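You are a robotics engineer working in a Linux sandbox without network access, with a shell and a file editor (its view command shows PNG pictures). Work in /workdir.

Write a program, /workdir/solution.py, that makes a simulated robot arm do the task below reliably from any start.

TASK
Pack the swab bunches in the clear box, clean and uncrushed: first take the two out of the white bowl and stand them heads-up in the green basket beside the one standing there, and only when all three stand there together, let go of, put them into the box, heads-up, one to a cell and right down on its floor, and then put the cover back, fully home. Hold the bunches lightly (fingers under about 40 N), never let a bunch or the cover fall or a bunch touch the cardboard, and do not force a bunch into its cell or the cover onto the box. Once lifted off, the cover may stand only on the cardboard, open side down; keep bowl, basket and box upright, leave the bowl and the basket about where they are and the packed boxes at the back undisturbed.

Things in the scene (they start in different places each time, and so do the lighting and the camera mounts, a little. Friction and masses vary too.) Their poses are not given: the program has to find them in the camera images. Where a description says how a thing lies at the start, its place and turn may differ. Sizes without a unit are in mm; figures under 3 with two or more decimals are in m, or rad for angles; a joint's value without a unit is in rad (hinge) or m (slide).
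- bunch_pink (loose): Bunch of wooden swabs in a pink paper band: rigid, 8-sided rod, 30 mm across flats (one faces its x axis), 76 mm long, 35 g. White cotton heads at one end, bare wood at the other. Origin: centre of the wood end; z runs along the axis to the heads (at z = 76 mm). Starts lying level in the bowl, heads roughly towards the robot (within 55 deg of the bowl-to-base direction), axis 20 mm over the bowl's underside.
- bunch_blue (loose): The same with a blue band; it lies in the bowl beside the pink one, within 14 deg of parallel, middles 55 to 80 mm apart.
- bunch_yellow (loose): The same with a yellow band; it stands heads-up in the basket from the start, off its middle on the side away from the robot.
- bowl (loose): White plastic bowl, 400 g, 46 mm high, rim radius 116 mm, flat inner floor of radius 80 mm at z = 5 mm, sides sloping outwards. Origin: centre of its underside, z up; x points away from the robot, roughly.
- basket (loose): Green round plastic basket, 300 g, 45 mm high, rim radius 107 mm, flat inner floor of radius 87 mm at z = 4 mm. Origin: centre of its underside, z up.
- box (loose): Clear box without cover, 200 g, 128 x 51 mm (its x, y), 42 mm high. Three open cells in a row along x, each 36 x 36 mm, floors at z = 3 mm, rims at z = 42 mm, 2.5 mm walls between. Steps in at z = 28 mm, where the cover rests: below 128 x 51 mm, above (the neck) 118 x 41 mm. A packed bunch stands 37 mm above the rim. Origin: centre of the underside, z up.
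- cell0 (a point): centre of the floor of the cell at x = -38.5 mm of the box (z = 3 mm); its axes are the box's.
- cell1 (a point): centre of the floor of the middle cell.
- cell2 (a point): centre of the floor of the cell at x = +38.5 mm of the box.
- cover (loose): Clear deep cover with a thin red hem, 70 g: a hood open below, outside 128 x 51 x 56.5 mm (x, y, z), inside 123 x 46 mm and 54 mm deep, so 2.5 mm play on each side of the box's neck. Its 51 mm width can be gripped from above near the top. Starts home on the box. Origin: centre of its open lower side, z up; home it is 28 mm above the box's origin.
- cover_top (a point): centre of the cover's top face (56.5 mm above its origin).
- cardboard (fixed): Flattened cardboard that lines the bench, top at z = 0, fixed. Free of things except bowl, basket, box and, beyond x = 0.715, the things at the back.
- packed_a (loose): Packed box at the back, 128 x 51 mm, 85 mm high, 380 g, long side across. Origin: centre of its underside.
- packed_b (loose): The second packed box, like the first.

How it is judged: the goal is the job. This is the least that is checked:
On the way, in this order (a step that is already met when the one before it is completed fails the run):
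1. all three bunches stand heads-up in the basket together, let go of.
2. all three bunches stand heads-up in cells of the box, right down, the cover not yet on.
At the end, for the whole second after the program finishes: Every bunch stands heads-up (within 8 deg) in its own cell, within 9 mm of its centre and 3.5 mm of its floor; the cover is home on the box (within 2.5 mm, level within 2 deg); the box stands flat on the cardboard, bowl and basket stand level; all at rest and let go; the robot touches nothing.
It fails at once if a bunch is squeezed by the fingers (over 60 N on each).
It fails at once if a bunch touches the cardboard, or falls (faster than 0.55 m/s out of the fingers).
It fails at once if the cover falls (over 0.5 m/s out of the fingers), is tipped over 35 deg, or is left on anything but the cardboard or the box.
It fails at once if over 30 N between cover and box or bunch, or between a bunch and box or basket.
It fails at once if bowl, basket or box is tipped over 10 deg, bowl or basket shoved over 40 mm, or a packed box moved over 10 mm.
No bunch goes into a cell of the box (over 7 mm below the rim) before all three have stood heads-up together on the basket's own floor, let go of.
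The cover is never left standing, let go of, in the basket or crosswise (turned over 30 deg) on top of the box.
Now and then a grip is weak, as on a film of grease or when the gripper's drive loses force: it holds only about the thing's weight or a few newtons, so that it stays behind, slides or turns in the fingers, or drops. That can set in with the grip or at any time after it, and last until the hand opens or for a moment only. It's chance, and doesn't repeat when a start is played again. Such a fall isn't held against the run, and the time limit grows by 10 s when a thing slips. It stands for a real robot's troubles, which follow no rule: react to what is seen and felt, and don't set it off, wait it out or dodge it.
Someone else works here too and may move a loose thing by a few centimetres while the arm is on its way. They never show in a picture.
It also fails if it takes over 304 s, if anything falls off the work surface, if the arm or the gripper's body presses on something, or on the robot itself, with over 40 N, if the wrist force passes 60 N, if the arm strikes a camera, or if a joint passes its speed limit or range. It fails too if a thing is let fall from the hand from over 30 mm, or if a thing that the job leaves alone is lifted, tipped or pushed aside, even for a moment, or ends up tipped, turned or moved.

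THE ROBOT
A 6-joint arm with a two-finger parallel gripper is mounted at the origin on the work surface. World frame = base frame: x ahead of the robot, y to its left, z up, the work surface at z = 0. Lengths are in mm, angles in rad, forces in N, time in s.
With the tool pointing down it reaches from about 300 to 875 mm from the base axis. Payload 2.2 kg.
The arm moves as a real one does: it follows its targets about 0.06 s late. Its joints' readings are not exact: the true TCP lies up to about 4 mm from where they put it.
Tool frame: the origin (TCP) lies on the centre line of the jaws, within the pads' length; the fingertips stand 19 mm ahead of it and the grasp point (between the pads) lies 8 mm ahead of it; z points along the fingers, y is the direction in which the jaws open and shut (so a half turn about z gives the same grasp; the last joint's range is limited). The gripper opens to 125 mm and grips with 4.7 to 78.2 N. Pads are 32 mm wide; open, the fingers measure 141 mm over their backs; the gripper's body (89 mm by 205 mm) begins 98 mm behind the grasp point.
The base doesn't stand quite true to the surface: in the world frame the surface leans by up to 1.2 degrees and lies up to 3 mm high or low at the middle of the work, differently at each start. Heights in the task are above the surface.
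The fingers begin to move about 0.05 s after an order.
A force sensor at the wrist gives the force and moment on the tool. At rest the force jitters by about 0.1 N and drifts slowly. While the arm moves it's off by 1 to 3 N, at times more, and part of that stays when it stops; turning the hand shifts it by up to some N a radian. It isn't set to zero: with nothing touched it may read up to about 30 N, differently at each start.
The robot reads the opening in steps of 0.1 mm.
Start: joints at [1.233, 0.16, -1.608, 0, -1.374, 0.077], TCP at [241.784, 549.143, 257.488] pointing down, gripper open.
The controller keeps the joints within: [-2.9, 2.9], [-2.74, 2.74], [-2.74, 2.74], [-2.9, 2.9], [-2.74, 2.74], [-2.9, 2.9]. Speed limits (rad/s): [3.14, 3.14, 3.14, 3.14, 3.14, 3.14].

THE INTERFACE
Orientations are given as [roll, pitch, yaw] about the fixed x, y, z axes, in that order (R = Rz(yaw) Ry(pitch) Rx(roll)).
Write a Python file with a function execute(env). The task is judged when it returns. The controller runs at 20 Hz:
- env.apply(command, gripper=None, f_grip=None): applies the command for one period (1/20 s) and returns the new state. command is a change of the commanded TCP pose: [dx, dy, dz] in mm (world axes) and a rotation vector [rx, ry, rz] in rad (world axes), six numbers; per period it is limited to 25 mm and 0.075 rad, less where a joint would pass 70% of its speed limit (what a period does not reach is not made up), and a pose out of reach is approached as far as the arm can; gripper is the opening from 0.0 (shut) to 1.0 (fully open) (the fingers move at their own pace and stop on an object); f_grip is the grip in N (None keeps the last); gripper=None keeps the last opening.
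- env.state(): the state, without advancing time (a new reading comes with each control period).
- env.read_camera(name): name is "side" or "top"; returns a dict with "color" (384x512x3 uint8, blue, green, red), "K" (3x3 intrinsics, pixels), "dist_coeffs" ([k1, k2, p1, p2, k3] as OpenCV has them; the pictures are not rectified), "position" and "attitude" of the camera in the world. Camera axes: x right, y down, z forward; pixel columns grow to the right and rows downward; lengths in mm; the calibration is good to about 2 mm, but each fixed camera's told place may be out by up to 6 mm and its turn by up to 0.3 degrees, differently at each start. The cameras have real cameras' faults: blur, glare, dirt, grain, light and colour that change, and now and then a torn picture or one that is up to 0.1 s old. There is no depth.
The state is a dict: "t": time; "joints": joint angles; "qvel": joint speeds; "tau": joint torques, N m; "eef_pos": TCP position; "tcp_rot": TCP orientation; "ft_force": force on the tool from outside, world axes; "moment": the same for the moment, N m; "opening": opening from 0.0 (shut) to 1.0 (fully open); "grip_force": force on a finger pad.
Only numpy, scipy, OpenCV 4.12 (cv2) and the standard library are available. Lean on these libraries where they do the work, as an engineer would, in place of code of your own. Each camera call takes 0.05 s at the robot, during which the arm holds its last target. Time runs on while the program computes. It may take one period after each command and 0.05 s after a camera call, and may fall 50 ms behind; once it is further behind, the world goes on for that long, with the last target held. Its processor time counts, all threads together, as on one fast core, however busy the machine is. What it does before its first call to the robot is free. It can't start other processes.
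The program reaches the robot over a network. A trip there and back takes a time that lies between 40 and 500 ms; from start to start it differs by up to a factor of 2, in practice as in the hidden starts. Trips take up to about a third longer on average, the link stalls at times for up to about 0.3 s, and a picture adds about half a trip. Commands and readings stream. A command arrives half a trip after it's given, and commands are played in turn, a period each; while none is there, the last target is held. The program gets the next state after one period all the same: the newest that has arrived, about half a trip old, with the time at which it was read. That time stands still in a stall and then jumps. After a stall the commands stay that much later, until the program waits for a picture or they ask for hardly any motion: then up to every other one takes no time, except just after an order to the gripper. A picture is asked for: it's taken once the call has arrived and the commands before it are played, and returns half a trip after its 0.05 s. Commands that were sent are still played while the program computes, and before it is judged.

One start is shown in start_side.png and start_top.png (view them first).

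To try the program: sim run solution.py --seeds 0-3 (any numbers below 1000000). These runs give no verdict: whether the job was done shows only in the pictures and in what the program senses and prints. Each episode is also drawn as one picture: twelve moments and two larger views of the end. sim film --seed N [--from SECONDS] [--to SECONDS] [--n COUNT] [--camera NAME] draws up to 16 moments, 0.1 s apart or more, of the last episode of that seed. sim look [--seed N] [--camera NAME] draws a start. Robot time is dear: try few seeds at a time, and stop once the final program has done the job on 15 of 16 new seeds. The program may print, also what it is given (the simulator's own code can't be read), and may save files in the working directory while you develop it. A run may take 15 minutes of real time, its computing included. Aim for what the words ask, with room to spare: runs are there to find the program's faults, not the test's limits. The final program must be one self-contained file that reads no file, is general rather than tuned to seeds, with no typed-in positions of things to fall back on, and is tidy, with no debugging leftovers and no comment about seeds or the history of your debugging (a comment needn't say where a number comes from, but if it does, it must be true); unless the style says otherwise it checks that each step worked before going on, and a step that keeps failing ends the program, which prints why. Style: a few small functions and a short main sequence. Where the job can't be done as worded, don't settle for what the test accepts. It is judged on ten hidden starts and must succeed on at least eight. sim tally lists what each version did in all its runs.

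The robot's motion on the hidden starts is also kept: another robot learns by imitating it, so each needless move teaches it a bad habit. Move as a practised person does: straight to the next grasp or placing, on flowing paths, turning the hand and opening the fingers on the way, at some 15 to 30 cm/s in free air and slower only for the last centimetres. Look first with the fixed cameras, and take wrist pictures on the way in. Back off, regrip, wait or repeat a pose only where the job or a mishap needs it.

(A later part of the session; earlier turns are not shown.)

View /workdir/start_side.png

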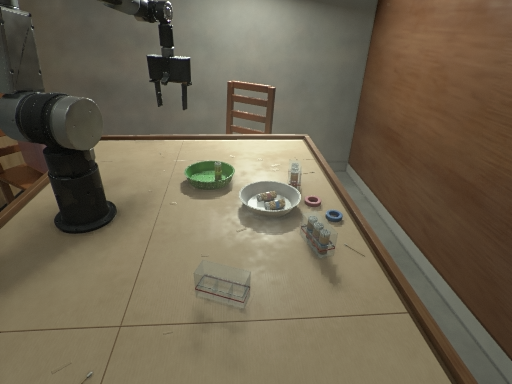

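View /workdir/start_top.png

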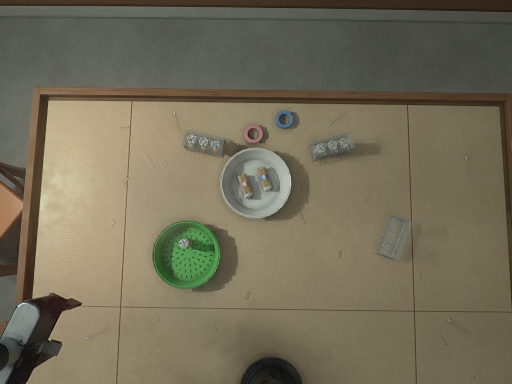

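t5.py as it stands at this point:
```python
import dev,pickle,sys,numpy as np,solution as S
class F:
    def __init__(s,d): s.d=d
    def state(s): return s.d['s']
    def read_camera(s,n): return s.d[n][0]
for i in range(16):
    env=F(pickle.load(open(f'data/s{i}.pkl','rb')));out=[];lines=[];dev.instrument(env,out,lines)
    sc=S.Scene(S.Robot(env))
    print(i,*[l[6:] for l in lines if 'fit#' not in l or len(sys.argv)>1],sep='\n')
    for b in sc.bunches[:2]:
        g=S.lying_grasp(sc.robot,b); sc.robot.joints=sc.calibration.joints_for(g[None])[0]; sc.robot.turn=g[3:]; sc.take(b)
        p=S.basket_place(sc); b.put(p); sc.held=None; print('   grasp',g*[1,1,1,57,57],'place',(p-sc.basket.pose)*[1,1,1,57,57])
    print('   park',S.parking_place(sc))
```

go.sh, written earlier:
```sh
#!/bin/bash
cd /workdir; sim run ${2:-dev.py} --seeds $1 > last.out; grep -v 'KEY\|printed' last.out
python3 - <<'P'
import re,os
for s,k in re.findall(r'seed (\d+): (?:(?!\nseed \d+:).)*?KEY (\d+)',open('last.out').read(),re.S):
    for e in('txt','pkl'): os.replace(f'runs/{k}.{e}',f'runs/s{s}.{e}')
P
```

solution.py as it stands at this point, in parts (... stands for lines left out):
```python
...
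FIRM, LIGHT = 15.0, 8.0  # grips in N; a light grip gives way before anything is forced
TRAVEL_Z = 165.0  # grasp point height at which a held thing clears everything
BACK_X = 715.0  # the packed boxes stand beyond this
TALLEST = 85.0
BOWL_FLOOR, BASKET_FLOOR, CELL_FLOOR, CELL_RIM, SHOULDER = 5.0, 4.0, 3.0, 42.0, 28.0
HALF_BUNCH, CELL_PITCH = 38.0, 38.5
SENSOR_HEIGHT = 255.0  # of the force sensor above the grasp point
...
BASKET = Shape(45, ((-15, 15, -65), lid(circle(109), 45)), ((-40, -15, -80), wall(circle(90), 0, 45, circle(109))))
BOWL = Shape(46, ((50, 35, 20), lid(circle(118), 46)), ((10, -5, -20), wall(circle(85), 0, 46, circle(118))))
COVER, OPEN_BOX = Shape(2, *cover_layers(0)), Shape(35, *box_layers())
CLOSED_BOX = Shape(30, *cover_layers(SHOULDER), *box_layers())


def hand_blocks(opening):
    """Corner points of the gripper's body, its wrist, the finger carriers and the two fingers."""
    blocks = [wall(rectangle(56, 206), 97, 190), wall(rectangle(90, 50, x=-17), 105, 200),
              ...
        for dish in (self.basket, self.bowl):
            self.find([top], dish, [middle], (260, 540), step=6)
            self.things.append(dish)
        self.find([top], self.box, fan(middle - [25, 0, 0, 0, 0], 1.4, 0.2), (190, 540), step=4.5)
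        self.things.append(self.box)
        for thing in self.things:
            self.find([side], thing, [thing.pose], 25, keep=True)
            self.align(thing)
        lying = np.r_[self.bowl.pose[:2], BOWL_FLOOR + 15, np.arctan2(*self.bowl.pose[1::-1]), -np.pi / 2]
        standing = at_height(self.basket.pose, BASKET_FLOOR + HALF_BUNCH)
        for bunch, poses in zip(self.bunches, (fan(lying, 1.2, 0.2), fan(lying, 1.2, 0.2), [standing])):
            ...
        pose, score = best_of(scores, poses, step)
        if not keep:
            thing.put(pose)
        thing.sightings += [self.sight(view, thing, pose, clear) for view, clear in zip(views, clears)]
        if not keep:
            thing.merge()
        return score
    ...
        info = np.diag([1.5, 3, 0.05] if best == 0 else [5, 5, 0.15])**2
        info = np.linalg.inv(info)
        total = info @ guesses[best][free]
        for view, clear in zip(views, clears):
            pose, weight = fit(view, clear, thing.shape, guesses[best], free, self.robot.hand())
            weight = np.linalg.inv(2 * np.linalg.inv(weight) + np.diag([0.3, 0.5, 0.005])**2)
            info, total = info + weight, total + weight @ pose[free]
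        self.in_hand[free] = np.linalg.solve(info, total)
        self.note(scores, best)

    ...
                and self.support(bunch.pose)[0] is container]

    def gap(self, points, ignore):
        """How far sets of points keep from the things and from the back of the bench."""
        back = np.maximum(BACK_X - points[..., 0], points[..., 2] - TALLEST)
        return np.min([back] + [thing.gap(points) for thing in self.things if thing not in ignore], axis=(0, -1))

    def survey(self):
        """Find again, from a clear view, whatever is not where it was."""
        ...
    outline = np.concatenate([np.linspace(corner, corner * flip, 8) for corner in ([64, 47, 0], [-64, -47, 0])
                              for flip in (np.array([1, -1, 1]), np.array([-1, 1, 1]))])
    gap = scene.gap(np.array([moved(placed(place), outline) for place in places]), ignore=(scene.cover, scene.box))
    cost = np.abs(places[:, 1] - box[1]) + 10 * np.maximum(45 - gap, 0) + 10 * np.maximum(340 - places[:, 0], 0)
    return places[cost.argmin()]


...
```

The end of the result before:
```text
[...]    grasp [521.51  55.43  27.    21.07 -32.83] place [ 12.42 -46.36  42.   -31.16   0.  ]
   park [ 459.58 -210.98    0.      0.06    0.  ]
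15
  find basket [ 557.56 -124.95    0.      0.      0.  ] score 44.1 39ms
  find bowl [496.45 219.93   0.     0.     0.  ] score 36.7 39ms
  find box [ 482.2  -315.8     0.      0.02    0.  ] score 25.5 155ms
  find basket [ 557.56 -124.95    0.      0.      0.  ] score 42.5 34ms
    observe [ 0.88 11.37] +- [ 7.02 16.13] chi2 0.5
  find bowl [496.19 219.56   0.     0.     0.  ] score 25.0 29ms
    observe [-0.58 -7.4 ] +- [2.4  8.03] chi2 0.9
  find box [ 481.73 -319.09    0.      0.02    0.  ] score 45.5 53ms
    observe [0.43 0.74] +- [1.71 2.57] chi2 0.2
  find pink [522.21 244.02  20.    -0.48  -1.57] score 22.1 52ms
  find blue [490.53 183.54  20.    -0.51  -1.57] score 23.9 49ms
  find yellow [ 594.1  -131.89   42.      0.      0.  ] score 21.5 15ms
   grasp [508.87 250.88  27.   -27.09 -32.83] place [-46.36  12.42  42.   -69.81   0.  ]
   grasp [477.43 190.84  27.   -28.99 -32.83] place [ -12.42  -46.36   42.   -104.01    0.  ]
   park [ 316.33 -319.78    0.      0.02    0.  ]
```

```bash
cd /workdir; cat > ed.py <<'E'
def edit(*pairs):
    s=open('/workdir/solution.py').read()
    for a,b in pairs:
        assert s.count(a)==1,(s.count(a),a)
        s=s.replace(a,b)
    open('/workdir/solution.py','w').write(s)
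E
python3 - <<'E'
from ed import edit
edit(('''CLOSED_BOX = Shape(30, *cover_layers(SHOULDER), *box_layers())
''','''CLOSED_BOX = Shape(30, *cover_layers(SHOULDER), *box_layers())
PACKED_BOX = Shape(80, ((12, 0, -15), wall(rectangle(128, 51), 0, 85), lid(rectangle(128, 51), 85)),
                   ((35, 30, 25), *[lid(circle(15, 8) + [x, 0], 79) for x in (-CELL_PITCH, 0, CELL_PITCH)]))
'''),
('''        self.find([top], self.box, fan(middle - [25, 0, 0, 0, 0], 1.4, 0.2), (190, 540), step=4.5)
        self.things.append(self.box)
        for thing in self.things:
            self.find([side], thing, [thing.pose], 25, keep=True)
            self.align(thing)
''','''            self.find([side], dish, [dish.pose], 27, keep=True)
            self.align(dish)
        for _ in range(2):
            packed = Thing("packed box", PACKED_BOX, [BACK_X + 70, 0, 0, np.pi / 2, 0])
            self.find([top], packed, fan(packed.pose, 0.4, 0.2), (90, 450), step=5)
            self.things.append(packed)
        self.find([top, side], self.box, fan(middle - [25, 0, 0, 0, 0], 1.05, 0.15), (190, 480), step=4)
        self.things.append(self.box)
        self.align(self.box)
'''),
('''        thing.sightings += [self.sight(view, thing, pose, clear) for view, clear in zip(views, clears)]
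''','''        for view, clear in zip(views, clears):
            poses = [pose] if thing.is_round() else fan(pose, 0.08, 0.04)
            start, _ = best_of(match(view, clear, thing.shape, poses, 8, self.ground(thing, pose), 2), poses, 2)
            thing.sightings.append(self.sight(view, thing, start, clear))
'''),
('''        """How far sets of points keep from the things and from the back of the bench."""
        back = np.maximum(BACK_X - points[..., 0], points[..., 2] - TALLEST)
        return np.min([back] + [thing.gap(points) for thing in self.things if thing not in ignore], axis=(0, -1))
''','''        """How far sets of points keep from the things."""
        return np.min([thing.gap(points) for thing in self.things if thing not in ignore], axis=(0, -1))
'''),("TALLEST = 85.0\n",""),
('''    cost = np.abs(places[:, 1] - box[1]) + 10 * np.maximum(45 - gap, 0) + 10 * np.maximum(340 - places[:, 0], 0)
''','''    cramped = np.maximum(45 - gap, 0) + np.abs(places[:, 0] - np.clip(places[:, 0], 330, BACK_X - 90))
    cost = np.abs(places[:, 1] - box[1]) + 10 * cramped
'''))
E
OMP_NUM_THREADS=1 python3 t5.py | grep -v 'find b[alo][suw]\|find [py][ie]' | grep -v 'find basket' | cut -c1-90 | paste - - - - - - - - - - | sed 's/  */ /g'
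```

```bash
cd /workdir; ./go.sh 0; cat runs/s0.txt | tail -n +20
```

```text
0	 observe [ 4.66 -0.53] +- [ 7.27 18.59] chi2 0.4	 observe [ 0.41 -8.81] +- [2.6 9.59] chi2 0.9	 find packed box [728.37 246.61 0. 1.31 0. ] score 22.7 66ms	 find packed box [ 778.36 -206.11 0. 1.67 0. ] score 22.5 72ms	 find box [ 475.08 -232.24 0. -0.01 0. ] score 64.9 525ms	 observe [0.25 0.4 ] +- [1.88 3.4 ] chi2 0.0	 grasp [549.03 382.71 27. 2.67 -32.83] place [-46.36 -12.42 42. -58.97 0. ]	 grasp [538.36 315.56 27. 3.54 -32.83] place [-12.42 46.36 42. 55.03 0. ]	 park [ 640.02 -232.43 0. -0.01 0. ]
1	 observe [-7.12 17.75] +- [ 7.69 22.53] chi2 1.5	 observe [-0.88 4.54] +- [2.36 6.98] chi2 0.6	 find packed box [706.61 235.21 0. 1.69 0. ] score 21.7 61ms	 find packed box [ 776.2 -179.79 0. 1.49 0. ] score 22.4 56ms	 find box [ 519.35 -193.12 0. 0.3 0. ] score 70.5 506ms	 observe [ 1.17 -2.3 ] +- [1.72 2.77] chi2 1.1	 grasp [575.54 30.36 27. 4.79 -29.85] place [-12.42 -46.36 42. 152.42 0. ]	 grasp [591.2 -34.36 27. 2.17 -29.85] place [-46.36 12.42 42. 141.02 0. ]	 park [ 354. -193.04 0. 0.3 0. ]
2	 observe [ 2.68 -3.19] +- [ 7.56 18.65] chi2 0.2	 observe [ 0.55 -1.17] +- [2.45 6.96] chi2 0.1	 find packed box [747.22 248.18 0. 1.76 0. ] score 24.0 58ms	 find packed box [ 764.7 -179.58 0. 1.34 0. ] score 24.0 59ms	 find box [ 497.4 -231.99 0. -0.35 0. ] score 65.8 438ms	 observe [-0.41 4.58] +- [1.94 4.15] chi2 1.2	 grasp [539.52 315.62 27. -6.44 -32.83] place [-46.36 -12.42 42. -56.27 0. ]	 grasp [532. 242.13 27. -0.32 -32.83] place [-12.42 46.36 42. 57.73 0. ]	 park [ 332.54 -231.73 0. -0.35 0. ]
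3	 observe [-1.49 12.91] +- [ 7.75 22.99] chi2 0.4	 observe [0.49 0.65] +- [2.12 5.08] chi2 0.1	 find packed box [ 774.97 -199.04 0. 1.61 0. ] score 23.2 55ms	 find packed box [718.4 227.37 0. 1.43 0. ] score 21.5 58ms	 find box [ 491.42 -197.66 0. 0.53 0. ] score 64.9 491ms	 observe [ 0.07 -0.82] +- [1.84 3.11] chi2 0.1	 grasp [511.65 82.03 27. 12.29 -29.85] place [-12.42 -46.36 42. 143.77 0. ]	 grasp [530.5 21.09 27. 9.6 -29.85] place [-46.36 12.42 42. 143.77 0. ]	 park [ 326.38 -197.59 0. 0.53 0. ]
4	 observe [-1.99 -3.88] +- [ 7.36 18.13] chi2 0.1	 observe [ 2.3 -1.87] +- [2.29 6. ] chi2 1.1	 find packed box [749.61 244.46 0. 1.58 0. ] score 23.4 56ms	 find packed box [ 766.97 -206.57 0. 1.85 0. ] score 22.9 65ms	 find box [ 487.07 -138.27 0. 0.36 0. ] score 63.1 473ms	 observe [-0.25 -2.48] +- [1.71 3.41] chi2 0.6	 grasp [562.54 274.15 27. -23.67 -32.83] place [-33.94 -33.94 42. -57.5 0. ]	 grasp [536.77 205.48 27. -16.55 -32.83] place [-33.94 33.94 42. 56.5 0. ]	 park [ 322.13 -137.82 0. 0.36 0. ]
5	 observe [ 1.06 -12.68] +- [ 7.77 22.95] chi2 0.4	 observe [-1.24 7.22] +- [2.29 6.44] chi2 2.0	 find packed box [ 730.53 -243.96 0. 1.48 0. ] score 20.3 67ms	 find packed box [766.43 209.07 0. 1.34 0. ] score 19.5 71ms	 find box [ 451.69 -281.66 0. 0.22 0. ] score 62.8 498ms	 observe [-0.67 5.38] +- [2.04 3.69] chi2 2.2	 grasp [656.31 -16.11 27. -18.09 -32.83] place [-33.94 -33.94 42. -32.93 0. ]	 grasp [636.73 -78.48 27. -18.54 -29.85] place [-33.94 33.94 42. 103.87 0. ]	 park [ 616.88 -421.55 0. 0.22 0. ]
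6	 observe [ -4.6 -12.75] +- [ 7.32 19.08] chi2 0.8	 observe [-1.81 -3.79] +- [2.24 6.52] chi2 1.0	 find packed box [767.99 251.51 0. 1.36 0. ] score 23.1 73ms	 find packed box [ 741.38 -224.9 0. 1.69 0. ] score 23.1 69ms	 find box [ 596.21 -200.28 0. 0.64 0. ] score 56.6 648ms	 observe [ 0.84 -2.96] +- [1.94 3.54] chi2 0.9	 grasp [478.85 392.89 27. -3.42 -32.83] place [-33.94 -33.94 42. -35.96 0. ]	 grasp [490.84 328.18 27. -1.92 -32.83] place [-33.94 33.94 42. 55.24 0. ]	 park [ 430.9 -200. 0. 0.64 0. ]
7	 observe [ 3.05 -16.53] +- [ 7.74 23.68] chi2 0.6	 observe [-0.14 5.29] +- [2.1 5.69] chi2 0.9	 find packed box [737.1 192.4 0. 1.45 0. ] score 23.2 68ms	 find packed box [ 714.23 -210.67 0. 1.84 0. ] score 22.5 72ms	 find box [ 451.42 -164.56 0. -0.29 0. ] score 70.1 502ms	 observe [0.73 0.34] +- [1.84 3.11] chi2 0.2	 grasp [458.21 128.38 27. -8.51 -26.86] place [-33.94 -33.94 42. -30.21 0. ]	 grasp [451.22 52.68 27. 1.32 -20.89] place [-12.42 46.36 42. 140.79 0. ]	 park [ 616.15 -364.66 0. -0.29 0. ]
8	 observe [1.13 5.53] +- [ 7.1 16.68] chi2 0.1	 observe [-0.6 0.26] +- [2.32 6.82] chi2 0.1	 find packed box [732.14 194.91 0. 1.74 0. ] score 24.1 75ms	 find packed box [ 750.76 -172.24 0. 1.49 0. ] score 24.8 74ms	 find box [ 568.31 -316.53 0. -0.49 0. ] score 62.6 631ms	 observe [-0.83 -1.49] +- [1.9 3.07] chi2 0.4	 grasp [430.67 302.84 27. 7.46 -32.83] place [-46.36 -12.42 42. -47.58 0. ]	 grasp [441.18 237.54 27. 7.97 -29.85] place [-12.42 46.36 42. 43.62 0. ]	 park [ 403.57 -316.42 0. -0.49 0. ]
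9	 observe [13.85 -0.71] +- [ 7.73 21.58] chi2 3.2	 observe [-0.96 0.32] +- [2.09 5.33] chi2 0.2	 find packed box [ 707.92 -170.49 0. 1.39 0. ] score 22.5 80ms	 find packed box [713.59 229.6 0. 1.37 0. ] score 19.3 79ms	 find box [ 557.15 -243.23 0. 0.34 0. ] score 57.4 569ms	 observe [-0.07 -1.78] +- [2.06 3.51] chi2 0.3	 grasp [475.55 124.73 27. 19.41 -26.86] place [-12.42 46.36 42. 152.63 0. ]	 grasp [509.4 63.85 27. 23.93 -32.83] place [-46.36 -12.42 42. 141.23 0. ]	 park [ 392.15 -243.19 0. 0.34 0. ]
10	 observe [ 0.15 -13.66] +- [ 7.35 17.95] chi2 0.6	 observe [ 1.19 -9.88] +- [2.22 5.4 ] chi2 3.5	 find packed box [ 753.43 -203.68 0. 1.55 0. ] score 24.2 75ms	 find packed box [770.16 244.5 0. 1.51 0. ] score 23.8 71ms	 find box [ 586.77 -188.77 0. 0.32 0. ] score 60.2 503ms	 observe [-1.05 -2.57] +- [1.65 3.35] chi2 1.0	 grasp [487.72 227.69 27. -15.53 -32.83] place [-46.36 12.42 42. -67.91 0. ]	 grasp [468.56 169.06 27. -21.09 -32.83] place [12.42 46.36 42. 80.29 0. ]	 park [ 422.17 -188.45 0. 0.32 0. ]
11	 observe [-7.34 -1.97] +- [ 7.37 18.4 ] chi2 1.0	 observe [0.93 1.18] +- [2.51 6.55] chi2 0.2	 find packed box [ 709.2 -210.37 0. 1.29 0. ] score 24.4 71ms	 find packed box [747.88 199.19 0. 1.39 0. ] score 16.5 69ms	 find box [ 398.08 -328.82 0. -0.44 0. ] score 57.8 524ms	 observe [-0.29 -0.73] +- [2.48 5.43] chi2 0.0	 grasp [449.5 396.4 27. -7.1 -32.83] place [-33.94 -33.94 42. -34.32 0. ]	 grasp [435.31 330.48 27. -7.67 -32.83] place [-33.94 33.94 42. 56.88 0. ]	 park [ 563.17 -328.73 0. -0.44 0. ]
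12	 observe [9.47 2.61] +- [ 7.69 21.18] chi2 1.5	 observe [-1.11 -3.06] +- [2.11 4.99] chi2 0.6	 find packed box [ 795.44 -180.87 0. 1.62 0. ] score 22.2 73ms	 find packed box [765.76 238.6 0. 1.81 0. ] score 22.3 80ms	 find box [ 661.48 -122.46 0. -0.19 0. ] score 61.7 551ms	 observe [-2.29 -4.92] +- [1.86 3.62] chi2 2.7	 grasp [499.88 54.42 27. -15.19 -29.85] place [-33.94 -33.94 42. -52.03 0. ]	 grasp [481.68 -13.5 27. -10.32 -23.88] place [ 12.42 46.36 42. 153.17 0. ]	 park [ 496.4 -204.39 0. -0.19 0. ]
13	 observe [ 6.59 -3.36] +- [ 7.75 21.89] chi2 0.8	 observe [ 0.95 -0.09] +- [2.26 6.15] chi2 0.2	 find packed box [ 735.76 -200.41 0. 1.6 0. ] score 22.2 61ms	 find packed box [781.02 253.74 0. 1.78 0. ] score 22.5 75ms	 find box [ 541.98 -319.94 0. 0.13 0. ] score 57.9 505ms	 observe [0.52 2.05] +- [1.81 2.54] chi2 0.7	 grasp [539.85 -43.7 27. -17.11 -32.83] place [-33.94 -33.94 42. -43.34 0. ]	 grasp [ 520.64 -112.77 27. -10.07 -29.85] place [-12.42 46.36 42. 150.46 0.	 park [ 376.91 -320.19 0. 0.13 0. ]
14	 observe [-0.67 21.56] +- [ 7.65 21.75] chi2 1.0	 observe [ 0.16 -2.89] +- [2.08 5.06] chi2 0.3	 find packed box [ 761.76 -156.67 0. 1.82 0. ] score 23.7 65ms	 find packed box [739.68 212.05 0. 1.24 0. ] score 21.1 71ms	 find box [ 624.68 -211.44 0. 0.06 0. ] score 58.3 455ms	 observe [ 0.65 -3. ] +- [2.07 3.68] chi2 0.8	 grasp [493.48 111.55 27. 26.79 -32.83] place [-46.36 -12.42 42. 128.43 0. ]	 grasp [521.57 55.39 27. 21.06 -32.83] place [ 12.42 -46.36 42. -31.17 0. ]	 park [ 459.38 -211.11 0. 0.06 0. ]
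15	 observe [ 1.37 11.94] +- [ 7.01 16.12] chi2 0.6	 observe [-1.11 -8.12] +- [2.4 8.05] chi2 1.2	 find packed box [ 740.85 -201.09 0. 1.68 0. ] score 21.8 64ms	 find packed box [721.06 197.96 0. 1.4 0. ] score 21.3 66ms	 find box [ 481.29 -319.17 0. 0.03 0. ] score 63.4 458ms	 observe [0.06 0.33] +- [1.71 2.56] chi2 0.0	 grasp [508.72 251.06 27. -26.63 -32.83] place [-46.36 12.42 42. -69.79 0. ]	 grasp [477.32 191.21 27. -28.89 -32.83] place [ -12.42 -46.36 42. -103.99 0.	 park [ 316.28 -319.27 0. 0.03 0. ]
```

```text
seed 0: ran (70.59 s, 1.52 s of it while the program computed)
  peaks (forces smoothed over 0.04 s; joint_speed as a share of its limit): {'wrist_N': 14.73, 'joint_speed': 0.41}
    Done: the bunches are packed and the cover is home.
seed 0 drawn, picture: /workdir/pics/film_22_0.png
1 run
  0.8   find pink [564.01 383.41  20.     0.05  -1.57] score 24.6 67ms
  0.9     fit#9 top blue [553.33 316.49  20.     3.55 -90.01] d [-0.57 -0.62 -1.48] sd [0.18 0.27 0.69] 19ms
  0.9   find blue [553.33 316.49  20.     0.06  -1.57] score 20.1 90ms
  0.9     fit#10 top yellow [669.77 -28.38  42.     0.     0.  ] d [-0.57 -0.62] sd [0.14 0.15] 11ms
  0.9   find yellow [669.77 -28.38  42.     0.     0.  ] score 22.4 31ms
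  0.9 STEP pick_lying ['pink']
  3.6     fit#11 top fingers [516.57 384.4   77.56   2.69 -33.  ] d [-0.04  0.21] sd [0.62 0.39] 12ms
  3.6     observe [-0.04  3.21] +- [3.97 5.28] chi2 0.4
  3.6     fit#12 side fingers [517.17 379.85  77.22   2.69 -33.  ] d [0.48 4.31] sd [0.48 1.72] 8ms
  3.6     observe [ 0.48 -1.69] +- [ 1.98 12.44] chi2 0.1
  3.6     vis 0.75 near 24.7 max 24.7 [0. 0.] [0. 0.]
  3.6     fit#13 top pink [563.75 380.25  20.     2.85 -90.01] d [-0.08 -0.06  0.16] sd [0.15 0.16 0.45] 10ms
  3.6   check top pink True [563.78 380.28  20.     2.77 -90.01] 24ms
  3.6     vis 1.00 near 21.0 max 21.0 [0. 0.] [0. 0.]
  3.6     fit#14 top yellow [669.42 -30.77  42.     0.     0.  ] d [ 0.07 -0.09] sd [0.14 0.14] 7ms
  3.6   check top yellow True [669.39 -30.74  42.     0.     0.  ] 20ms
  5.2   lower False [548.8  379.56  27.     2.77 -33.  ] last leg z 27.0 q [ 0.86  0.26 -2.16 -0.98 -0.49  1.65]
  5.5   take pink [  8.77   0.   -14.04   0.   -57.  ] w 30.0
  5.5 STEP stand_in_basket []
  8.8     fit#15 top pink [  8.44   0.   -12.27   0.   -51.75] d [-0.33  1.77  5.25] sd [4.03 2.29 1.43] 12ms
  8.8     fit#16 side pink [ 14.68   0.    -1.62   0.   -50.55] d [ 5.92 12.42  6.45] sd [0.89 1.89 3.34] 9ms
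  8.8     heldscores 16.826292 16.826292 0
  8.8   held [ 11.63   0.    -9.21   0.   -59.21] 251ms
  8.8     vis 0.75 near 39.5 max 39.5 [0. 0.] [0. 0.]
  8.8     fit#17 top BASKET [627.99 -24.19   0.     0.     0.  ] d [ 0.05 -0.11] sd [0.07 0.09] 21ms
  8.8   check top basket True [627.96 -24.14   0.     0.     0.  ] 39ms
  8.8     vis 0.91 near 45.3 max 45.3 [0. 3.] [0. 3.]
  8.9     fit#18 side BASKET [627.8  -23.32   0.     0.     0.  ] d [-0.16 -2.18] sd [0.13 0.18] 24ms
  8.9   check side basket True [627.89 -24.02   0.     0.     0.  ] 49ms
  8.9     vis 1.00 near 20.5 max 20.5 [0. 0.] [0. 0.]
  8.9     fit#19 top yellow [669.59 -30.66  42.     0.     0.  ] d [0.19 0.08] sd [0.15 0.16] 15ms
  8.9   check top yellow True [669.47 -30.7   42.     0.     0.  ] 32ms
 10.7   lower True [582.54 -38.13  58.44 -59.49  59.21] last leg z 49.7 q [-0.36  1.05 -1.01  0.62 -1.94  0.63]
 11.1 STEP pick_lying ['blue']
 14.6     fit#20 top fingers [507.87 316.58  77.78   3.55 -33.  ] d [-1.26 -0.16] sd [0.48 0.24] 7ms
 14.6     observe [1.74 2.84] +- [1.27 1.1 ] chi2 9.6
 14.6     fit#21 side fingers [506.43 313.26  77.02   3.55 -33.  ] d [-2.53 11.3 ] sd [0.58 1.9 ] 7ms
 14.6     observe [ 0.47 -0.7 ] +- [1.42 4.26] chi2 0.1
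 14.6     vis 0.77 near 22.2 max 22.2 [0. 0.] [0. 0.]
 14.6     fit#22 top blue [552.09 311.92  20.     3.2  -90.01] d [-0.1  -0.09 -0.35] sd [0.18 0.27 0.7 ] 10ms
 14.6   check top blue True [552.13 311.95  20.     3.36 -90.01] 25ms
 14.6     vis 1.00 near 20.3 max 20.3 [3. 0.] [3. 0.]
 14.6     fit#23 top pink [584.71 -37.75  42.   -59.49   0.  ] d [ 0.17 -1.3 ] sd [0.18 0.16] 10ms
 14.6   check top pink True [584.71 -37.75  42.   -59.49   0.  ] 23ms
 14.6     vis 1.00 near 21.1 max 21.1 [0. 0.] [0. 0.]
 14.6     fit#24 top yellow [668.55 -32.34  42.     0.     0.  ] d [-0.03 -0.02] sd [0.14 0.15] 20ms
 14.6   check top yellow True [668.57 -32.33  42.     0.     0.  ] 37ms
 16.2   lower False [537.16 311.07  27.     3.36 -33.  ] last leg z 27.0 q [ 0.77  0.14 -2.31 -1.04 -0.42  1.62]
 16.5   take blue [  8.77   0.   -14.04   0.   -57.  ] w 29.9
 16.5 STEP stand_in_basket []
 20.0     fit#25 side fingers [622.85  20.08 155.02  55.11  57.  ] d [2.86 3.74] sd [0.48 1.55] 7ms
 20.0     observe [ 2.86 -8.26] +- [1.43 4.17] chi2 10.8
 20.1     fit#26 top blue [  4.1    0.   -10.22   0.   -58.22] d [-4.67  3.82 -1.21] sd [3.2  1.81 0.35] 11ms
 20.1     fit#27 side blue [ 10.62   0.   -12.19   0.   -54.68] d [1.85 1.85 2.32] sd [0.84 0.42 2.  ] 16ms
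 20.1     heldscores 24.097038 24.097038 0
 20.1   held [  8.97   0.   -12.8    0.   -58.08] 293ms
 20.1     vis 0.88 near 45.7 max 45.7 [0. 0.] [0. 0.]
 20.1     fit#28 top BASKET [626.15 -23.37   0.     0.     0.  ] d [0.11 0.04] sd [0.06 0.07] 40ms
 20.1   check top basket True [626.08 -23.39   0.     0.     0.  ] 65ms
 20.2     vis 0.84 near 45.4 max 45.4 [0. 3.] [0. 3.]
 20.2     fit#29 side BASKET [625.64 -23.32   0.     0.     0.  ] d [-0.44 -2.93] sd [0.13 0.18] 38ms
 20.2   check side basket True [625.96 -23.37   0.     0.     0.  ] 72ms
 20.2     vis 1.00 near 19.9 max 19.9 [0. 0.] [0. 0.]
 20.2     fit#30 top pink [583.88 -35.5   42.   -59.49   0.  ] d [-0.08 -0.07] sd [0.18 0.17] 14ms
 20.2   check top pink True [583.91 -35.47  42.   -59.49   0.  ] 30ms
 20.2     vis 1.00 near 19.9 max 19.9 [0. 0.] [0. 0.]
 20.2     fit#31 top yellow [667.82 -30.17  42.     0.     0.  ] d [ 0.15 -0.05] sd [0.15 0.16] 15ms
 20.2   check top yellow True [667.72 -30.14  42.     0.     0.  ] 31ms
 22.4   lower True [617.05  28.02  56.44  55.16  58.08] last leg z 49.4 q [ 0.39  1.13 -0.96 -0.51 -1.93 -0.52]
 22.8 STEP pick_cover []
 25.4     fit#32 side fingers [ 474.88 -228.45  126.69   -0.55    0.  ] d [0.41 6.42] sd [0.06 0.2 ] 8ms
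 25.4     observe [0.41 3.42] +- [1.5 2.3] chi2 2.2
 25.4     vis 1.00 near 43.1 max 43.1 [0. 0.] [0. 0.]
 25.4     fit#33 side CLOSED_BOX [ 472.76 -233.61    0.     -0.5     0.  ] d [-0.02  0.1   0.04] sd [0.14 0.08 0.1 ] 41ms
 25.4   check side box True [ 472.77 -233.68    0.     -0.53    0.  ] 68ms
 26.7   lower False [ 472.77 -233.68   71.     -0.53    0.  ] last leg z 71.0 q [-0.38  0.16 -1.97  0.01 -1.03 -0.37]
 27.7     fit#34 side fingers [ 471.87 -239.15   71.01   -0.53    0.  ] d [1.78 6.43] sd [0.17 0.52] 11ms
 27.7     observe [-1.22 -5.57] +- [0.9  1.43] chi2 17.2
 27.7     fit#35 side CLOSED_BOX [ 472.41 -235.52    0.     -0.86    0.  ] d [-0.37 -1.84 -0.33] sd [0.13 0.08 0.1 ] 48ms
 27.7     observe [-1.95] +- [2.29] chi2 0.7
 27.7     observe [ 0.14 -0.36] +- [1.16 1.38] chi2 0.1
 27.7   take cover [ -0.49   0.   -44.17   0.     0.  ] w 50.9
 27.7 STEP park_cover []
 30.8   lower True [ 638.77 -232.28   43.53   -0.53    0.  ] last leg z 36.2 q [-0.29  0.52 -1.55  0.01 -1.07 -0.28]
 31.2 STEP pick_standing ['pink']
 33.3     fit#36 side fingers [584.05 -34.97 118.71 -14.49   0.  ] d [-0.57 -1.07] sd [0.31 1.09] 14ms
 33.3     observe [-0.57 -1.07] +- [0.96 2.19] chi2 0.5
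 33.3     vis 0.90 near 18.8 max 18.8 [0. 6.] [0. 6.]
 33.3     fit#37 side pink [584.19 -29.99  42.   -59.49   0.  ] d [ 0.12 -1.59] sd [0.42 1.02] 19ms
 33.3   check side pink True [584.02 -34.11  42.   -59.49   0.  ] 47ms
 33.4     vis 1.00 near 26.9 max 26.9 [0. 0.] [0. 0.]
 33.4     fit#38 side OPEN_BOX [ 472.46 -233.06    0.     -0.85    0.  ] d [-0.81 -0.78 -0.32] sd [0.18 0.18 0.26] 41ms
 33.4   check side box True [ 472.99 -232.51    0.     -0.6     0.  ] 70ms
 34.6   lower False [584.02 -34.11  63.   -14.49   0.  ] last leg z 63.0 q [ 0.01  0.29 -1.82  0.01 -1.04  0.26]
 35.0   take pink [ -0.   0. -21.   0.   0.] w 29.9
 35.3     vis 1.00 near 24.7 max 24.7 [0. 0.] [0. 0.]
 35.3     fit#39 top OPEN_BOX [ 472.5  -231.88    0.     -0.39    0.  ] d [-0.49  0.62  0.2 ] sd [0.12 0.09 0.11] 47ms
 35.3   check top box True [ 472.83 -232.21    0.     -0.52    0.  ] 76ms
 35.3     vis 1.00 near 38.5 max 38.5 [0. 0.] [0. 0.]
 35.4     fit#40 top COVER [ 638.94 -233.82    0.     -0.77    0.  ] d [ 0.67 -1.55 -0.24] sd [0.13 0.09 0.11] 34ms
 35.4   check top cover True [ 638.94 -233.82    0.     -0.77    0.  ] 63ms
 35.4 STEP put_in_cell []
 37.5     fit#41 side fingers [ 511.92 -234.94  163.45   -0.52    0.  ] d [ 0.12 -0.42] sd [0.13 0.49] 11ms
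 37.5     observe [ 0.12 -3.42] +- [0.81 1.41] chi2 5.9
 37.5     fit#42 side pink [ -0.16   0.   -19.47   0.     1.8 ] d [-0.16  1.53  1.8 ] sd [0.54 0.38 1.3 ] 23ms
 37.5     heldscores 10.045805 10.045805 0
 37.5   held [ -0.27   0.   -19.54   0.     1.37] 139ms
 37.5     vis 1.00 near 33.3 max 33.3 [0. 0.] [0. 0.]
 37.5     fit#43 side OPEN_BOX [ 472.29 -232.81    0.     -0.84    0.  ] d [-0.4  -0.56 -0.32] sd [0.17 0.17 0.25] 43ms
 37.5   check side box True [ 472.57 -232.37    0.     -0.59    0.  ] 72ms
 39.9   lower True [ 510.88 -232.77   60.97   -0.59   -1.37] last leg z 55.5 q [-0.36  0.23 -1.9   0.02 -0.99 -0.36]
 40.5     vis 1.00 near 15.6 max 15.6 [0. 0.] [0. 0.]
 40.5     fit#44 top blue [614.91  23.19  42.    55.16   0.  ] d [1.35 0.19] sd [0.26 0.22] 17ms
 40.5   check top blue True [614.91  23.19  42.    55.16   0.  ] 37ms
 40.5     vis 1.00 near 21.0 max 21.0 [0. 0.] [0. 0.]
 40.5     fit#45 top yellow [667.83 -29.12  42.     0.     0.  ] d [0.13 0.09] sd [0.15 0.15] 17ms
 40.5   check top yellow True [667.74 -29.18  42.     0.     0.  ] 42ms
 40.5 STEP pick_standing ['yellow']
 42.8     fit#46 side fingers [668.87 -29.91 118.36   0.     0.  ] d [0.73 2.05] sd [0.2  0.59] 15ms
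 42.8     observe [ 0.73 -0.95] +- [0.94 1.82] chi2 1.3
 42.8     vis 0.93 near 28.7 max 28.7 [0. 3.] [0. 3.]
 42.8     fit#47 side yellow [666.86 -26.48  42.     0.     0.  ] d [-0.94 -0.26] sd [0.27 0.55] 23ms
 42.8   check side yellow True [667.51 -29.    42.     0.     0.  ] 52ms
 42.8     vis 0.75 near 25.6 max 25.6 [0. 0.] [0. 0.]
 42.8     fit#48 side OPEN_BOX [ 472.61 -232.73    0.     -0.95    0.  ] d [-0.04 -0.3  -0.37] sd [0.2  0.24 0.37] 43ms
 42.8   check side box True [ 472.64 -232.48    0.     -0.63    0.  ] 77ms
 44.0   lower False [667.51 -29.    63.     0.     0.  ] last leg z 63.0 q [ 0.02  0.47 -1.58  0.01 -1.09  0.01]
 44.4   take yellow [ -0.   0. -21.   0.   0.] w 31.3
 44.7     vis 0.87 near 28.2 max 28.2 [0. 0.] [0. 0.]
 44.7     fit#49 top OPEN_BOX [ 472.74 -231.96    0.     -0.39    0.  ] d [0.1  0.52 0.24] sd [0.12 0.1  0.13] 43ms
 44.7   check top box True [ 472.66 -232.27    0.     -0.55    0.  ] 74ms
 44.7     vis 1.00 near 39.8 max 39.8 [0. 0.] [0. 0.]
 44.7     fit#50 top COVER [ 638.93 -233.96    0.     -0.53    0.  ] d [ 0.14 -0.09  0.24] sd [0.12 0.08 0.1 ] 34ms
 44.7   check top cover True [ 638.87 -233.92    0.     -0.64    0.  ] 62ms
 44.7     vis 1.00 near 19.4 max 19.4 [ 0. -3.] [ 0. -3.]
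 44.7     fit#51 top pink [ 511.28 -234.77   41.     -0.59    0.  ] d [0.2 1. ] sd [0.23 0.21] 16ms
 44.7   check top pink True [ 511.28 -234.77   41.     -0.59    0.  ] 44ms
 44.7 STEP put_in_cell []
 47.1     fit#52 side fingers [ 472.78 -234.41  163.88   -0.55    0.  ] d [-0.76  0.58] sd [0.09 0.37] 14ms
 47.1     observe [-0.76 -2.42] +- [0.75 1.25] chi2 4.9
 47.1     fit#53 side yellow [ -1.74   0.   -19.32   0.     0.43] d [-1.74  1.68  0.43] sd [0.32 0.18 0.72] 24ms
 47.1     heldscores 6.96036 7.3830543 0
 47.1   held [ -1.57   0.   -19.38   0.     0.64] 137ms
 47.1     vis 0.75 near 27.2 max 27.2 [0. 0.] [0. 0.]
 47.1     fit#54 side OPEN_BOX [ 472.44 -232.79    0.     -1.02    0.  ] d [-0.21 -0.38 -0.47] sd [0.21 0.24 0.38] 47ms
 47.1   check side box True [ 472.59 -232.46    0.     -0.61    0.  ] 82ms
 49.4   lower True [ 473.96 -232.48   61.4    -0.61   -0.64] last leg z 55.4 q [-0.38  0.16 -1.98  0.02 -1.   -0.38]
 50.1     vis 1.00 near 15.0 max 15.0 [0. 0.] [0. 0.]
 50.1     fit#55 top blue [614.93  22.94  42.    55.16   0.  ] d [-0.02  0.01] sd [0.25 0.21] 18ms
 50.1   check top blue True [614.94  22.94  42.    55.16   0.  ] 45ms
 50.1 STEP pick_standing ['blue']
 52.5     fit#56 side fingers [615.68  24.6  117.6   10.16   0.  ] d [ 0.9  -1.39] sd [0.3  0.98] 15ms
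 52.5     observe [0.9  1.61] +- [0.9  2.04] chi2 1.3
 52.5     vis 0.93 near 33.1 max 33.1 [0. 3.] [0. 3.]
 52.5     fit#57 side blue [614.69  25.18  42.    55.16   0.  ] d [-0.28 -0.73] sd [0.21 0.33] 18ms
 52.5   check side blue True [614.77  23.26  42.    55.16   0.  ] 52ms
 52.5     vis 0.63 near 23.5 max 23.5 [0. 0.] [0. 0.]
 52.5     fit#58 side OPEN_BOX [ 472.58 -232.51    0.     -0.48    0.  ] d [-0.03 -0.01  0.13] sd [0.21 0.35 0.44] 47ms
 52.5   check side box True [ 472.6  -232.52    0.     -0.59    0.  ] 82ms
 53.7   lower False [614.77  23.26  63.    10.16   0.  ] last leg z 63.0 q [ 0.11  0.35 -1.74  0.01 -1.05 -0.07]
 54.2   take blue [ -0.   0. -21.   0.   0.] w 29.9
 54.4     vis 0.69 near 24.3 max 24.3 [0. 0.] [0. 0.]
 54.4     fit#59 top OPEN_BOX [ 472.73 -232.31    0.     -0.36    0.  ] d [0.13 0.2  0.23] sd [0.13 0.12 0.15] 37ms
 54.4   check top box True [ 472.63 -232.44    0.     -0.5     0.  ] 64ms
 54.4     vis 1.00 near 38.8 max 38.8 [0. 0.] [0. 0.]
 54.4     fit#60 top COVER [ 638.74 -234.07    0.     -0.54    0.  ] d [-0.11  0.01  0.1 ] sd [0.12 0.09 0.1 ] 33ms
 54.4   check top cover True [ 638.8  -234.08    0.     -0.59    0.  ] 57ms
 54.4     vis 1.00 near 19.6 max 19.6 [0. 0.] [0. 0.]
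 54.4     fit#61 top pink [ 511.34 -235.02   41.     -0.59    0.  ] d [ 0.09 -0.07] sd [0.24 0.22] 15ms
 54.4   check top pink True [ 511.3  -234.99   41.     -0.59    0.  ] 40ms
 54.4     vis 1.00 near 18.6 max 18.6 [ 0. -3.] [ 0. -3.]
 54.4     fit#62 top yellow [ 472.93 -234.31   41.     -0.61    0.  ] d [0.33 1.16] sd [0.25 0.22] 15ms
 54.4   check top yellow True [ 472.93 -234.31   41.     -0.61    0.  ] 38ms
 54.4 STEP put_in_cell []
 56.9     fit#63 side fingers [ 436.21 -247.66  164.07   -0.5     0.  ] d [-1.93 -4.09] sd [0.13 0.59] 11ms
 56.9     observe [  1.07 -16.09] +- [0.74 1.37] chi2 138.3
 56.9     fit#64 side blue [  0.34   0.   -18.79   0.     1.3 ] d [0.34 2.21 1.3 ] sd [0.21 0.16 0.51] 24ms
 56.9     heldscores 11.960687 11.960687 0
 56.9   held [  0.29   0.   -18.86   0.     1.19] 127ms
 56.9     vis 0.63 near 23.6 max 23.6 [0. 0.] [0. 0.]
 57.0     fit#65 side OPEN_BOX [ 472.6  -232.43    0.     -0.63    0.  ] d [-0.04  0.01 -0.13] sd [0.2  0.34 0.41] 49ms
 57.0   check side box True [ 472.62 -232.43    0.     -0.52    0.  ] 86ms
 59.2   lower True [ 433.46 -232.08   60.94   -0.52   -1.19] last leg z 54.9 q [-0.41  0.07 -2.08  0.02 -0.98 -0.41]
 59.9 STEP pick_cover []
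 62.0     fit#66 side fingers [ 638.19 -236.81   98.8    -0.59    0.  ] d [-1.09  0.38] sd [0.16 0.41] 16ms
 62.0     observe [-1.09 -2.62] +- [0.82 1.28] chi2 5.1
 62.0     vis 1.00 near 39.4 max 39.4 [0. 0.] [0. 0.]
 62.0     fit#67 side COVER [ 638.57 -234.37    0.     -1.18    0.  ] d [-0.49 -0.22 -0.59] sd [0.13 0.08 0.11] 34ms
 62.0   check side cover True [ 638.88 -234.18    0.     -0.8     0.  ] 70ms
 63.2   lower False [ 638.88 -234.18   43.     -0.8     0.  ] last leg z 43.0 q [-0.29  0.52 -1.55  0.01 -1.07 -0.28]
 63.6   take cover [ -0.   0. -43.   0.   0.] w 50.9
 63.6 STEP put_cover_on []
 65.5     fit#68 side fingers [ 474.45 -230.73  147.86   -0.52    0.  ] d [0.42 1.42] sd [0.09 0.31] 13ms
 65.5     observe [0.42 1.42] +- [0.7  1.13] chi2 2.0
 65.6     fit#69 side COVER [  0.68   0.   -42.58   0.     0.  ] d [0.68 0.42 0.  ] sd [0.2  0.08 0.11] 41ms
 65.6     heldscores 16.042635 16.042635 0
 65.6   held [  0.63   0.   -42.59   0.     0.  ] 221ms
 65.6     vis 0.46 near 15.3 max 15.3 [ 0. -3.] [ 0. -3.]
 65.6     fit#70 side OPEN_BOX [ 473.29 -232.98    0.     -1.03    0.  ] d [ 0.33  2.56 -0.5 ] sd [0.2  0.45 0.45] 41ms
 65.6   check side box True [ 473.04 -232.61    0.     -0.59    0.  ] 73ms
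 67.6   lower True [ 472.42 -232.61   71.2    -0.59   -0.  ] last leg z 65.6 q [-0.38  0.15 -1.97  0.01 -1.03 -0.37]
 69.1     fit#71 side COVER [ 0.09  0.   27.52  0.    0.36] d [ 0.09 -0.48  0.36] sd [0.37 0.16 0.22] 39ms
 69.1 STEP None None
 69.1 !! Done: the bunches are packed and the cover is home.
```

View /workdir/pics/film_22_0.png

```bash
cd /workdir; cat > show.py <<'E'
import pickle,sys,cv2,numpy as np,solution as S
def load(s): 
    out,log,pics=pickle.load(open(f'runs/s{s}.pkl','rb')); R=[]
    for t,nm,v,clear,shape,p0,free,base,p,info in out:
        v.image=v.image.astype('float32'); R.append(dict(t=t,nm=nm,v=v,clear=np.unpackbits(clear).reshape(384,512).astype('float32'),shape=shape,p0=p0,free=free,base=base,p=p,info=info))
    return R,log,pics
def tile(r,label='',size=300,p=None,shape=None):
    v=r['v'];shape=shape or r['shape'];px=v.project(S.moved(r['base']@S.placed(r['p'] if p is None else p),shape.points));c=(px.min(0)+px.max(0))/2;h=max(np.ptp(px,axis=0).max()/2+8,20);f=size/2/h
    M=np.array([[f,0,size/2-f*c[0]],[0,f,size/2-f*c[1]]]);im=cv2.warpAffine(v.image,M,(size,size),flags=cv2.INTER_CUBIC)
    im=np.clip(im*250/np.percentile(im,99),0,255);m=cv2.warpAffine(r['clear'],M,(size,size),flags=0);im[...,0]=np.where(m>0,im[...,0],im[...,0]*.6+90);im=im.astype('uint8')
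    for q in px@M[:,:2].T+M[:,2]: cv2.circle(im,tuple(q.round().astype(int)),1,(0,0,255),-1)
    cv2.putText(im,label,(3,14),0,.5,(0,255,255),1);return im
def sheet(T,name='m_a.png',cols=6):
    while len(T)%cols:T.append(T[0]*0)
    cv2.imwrite(name,np.vstack([np.hstack(T[i:i+cols]) for i in range(0,len(T),cols)]))
if __name__=='__main__':
    T=[]
    for a in sys.argv[1:]:
        s,ks=a.split(':');R,_,_=load(s)
        T+=[tile(R[int(k)],f'{s}#{k} '+R[int(k)]['nm']) for k in ks.split(',')]
    sheet(T)
E
python3 show.py 0:11,12,15,16,20,21,25,26,27,32,34,36,41,42,46,52,53,63,64,66,68,69,70,59
```

View /workdir/m_a.png

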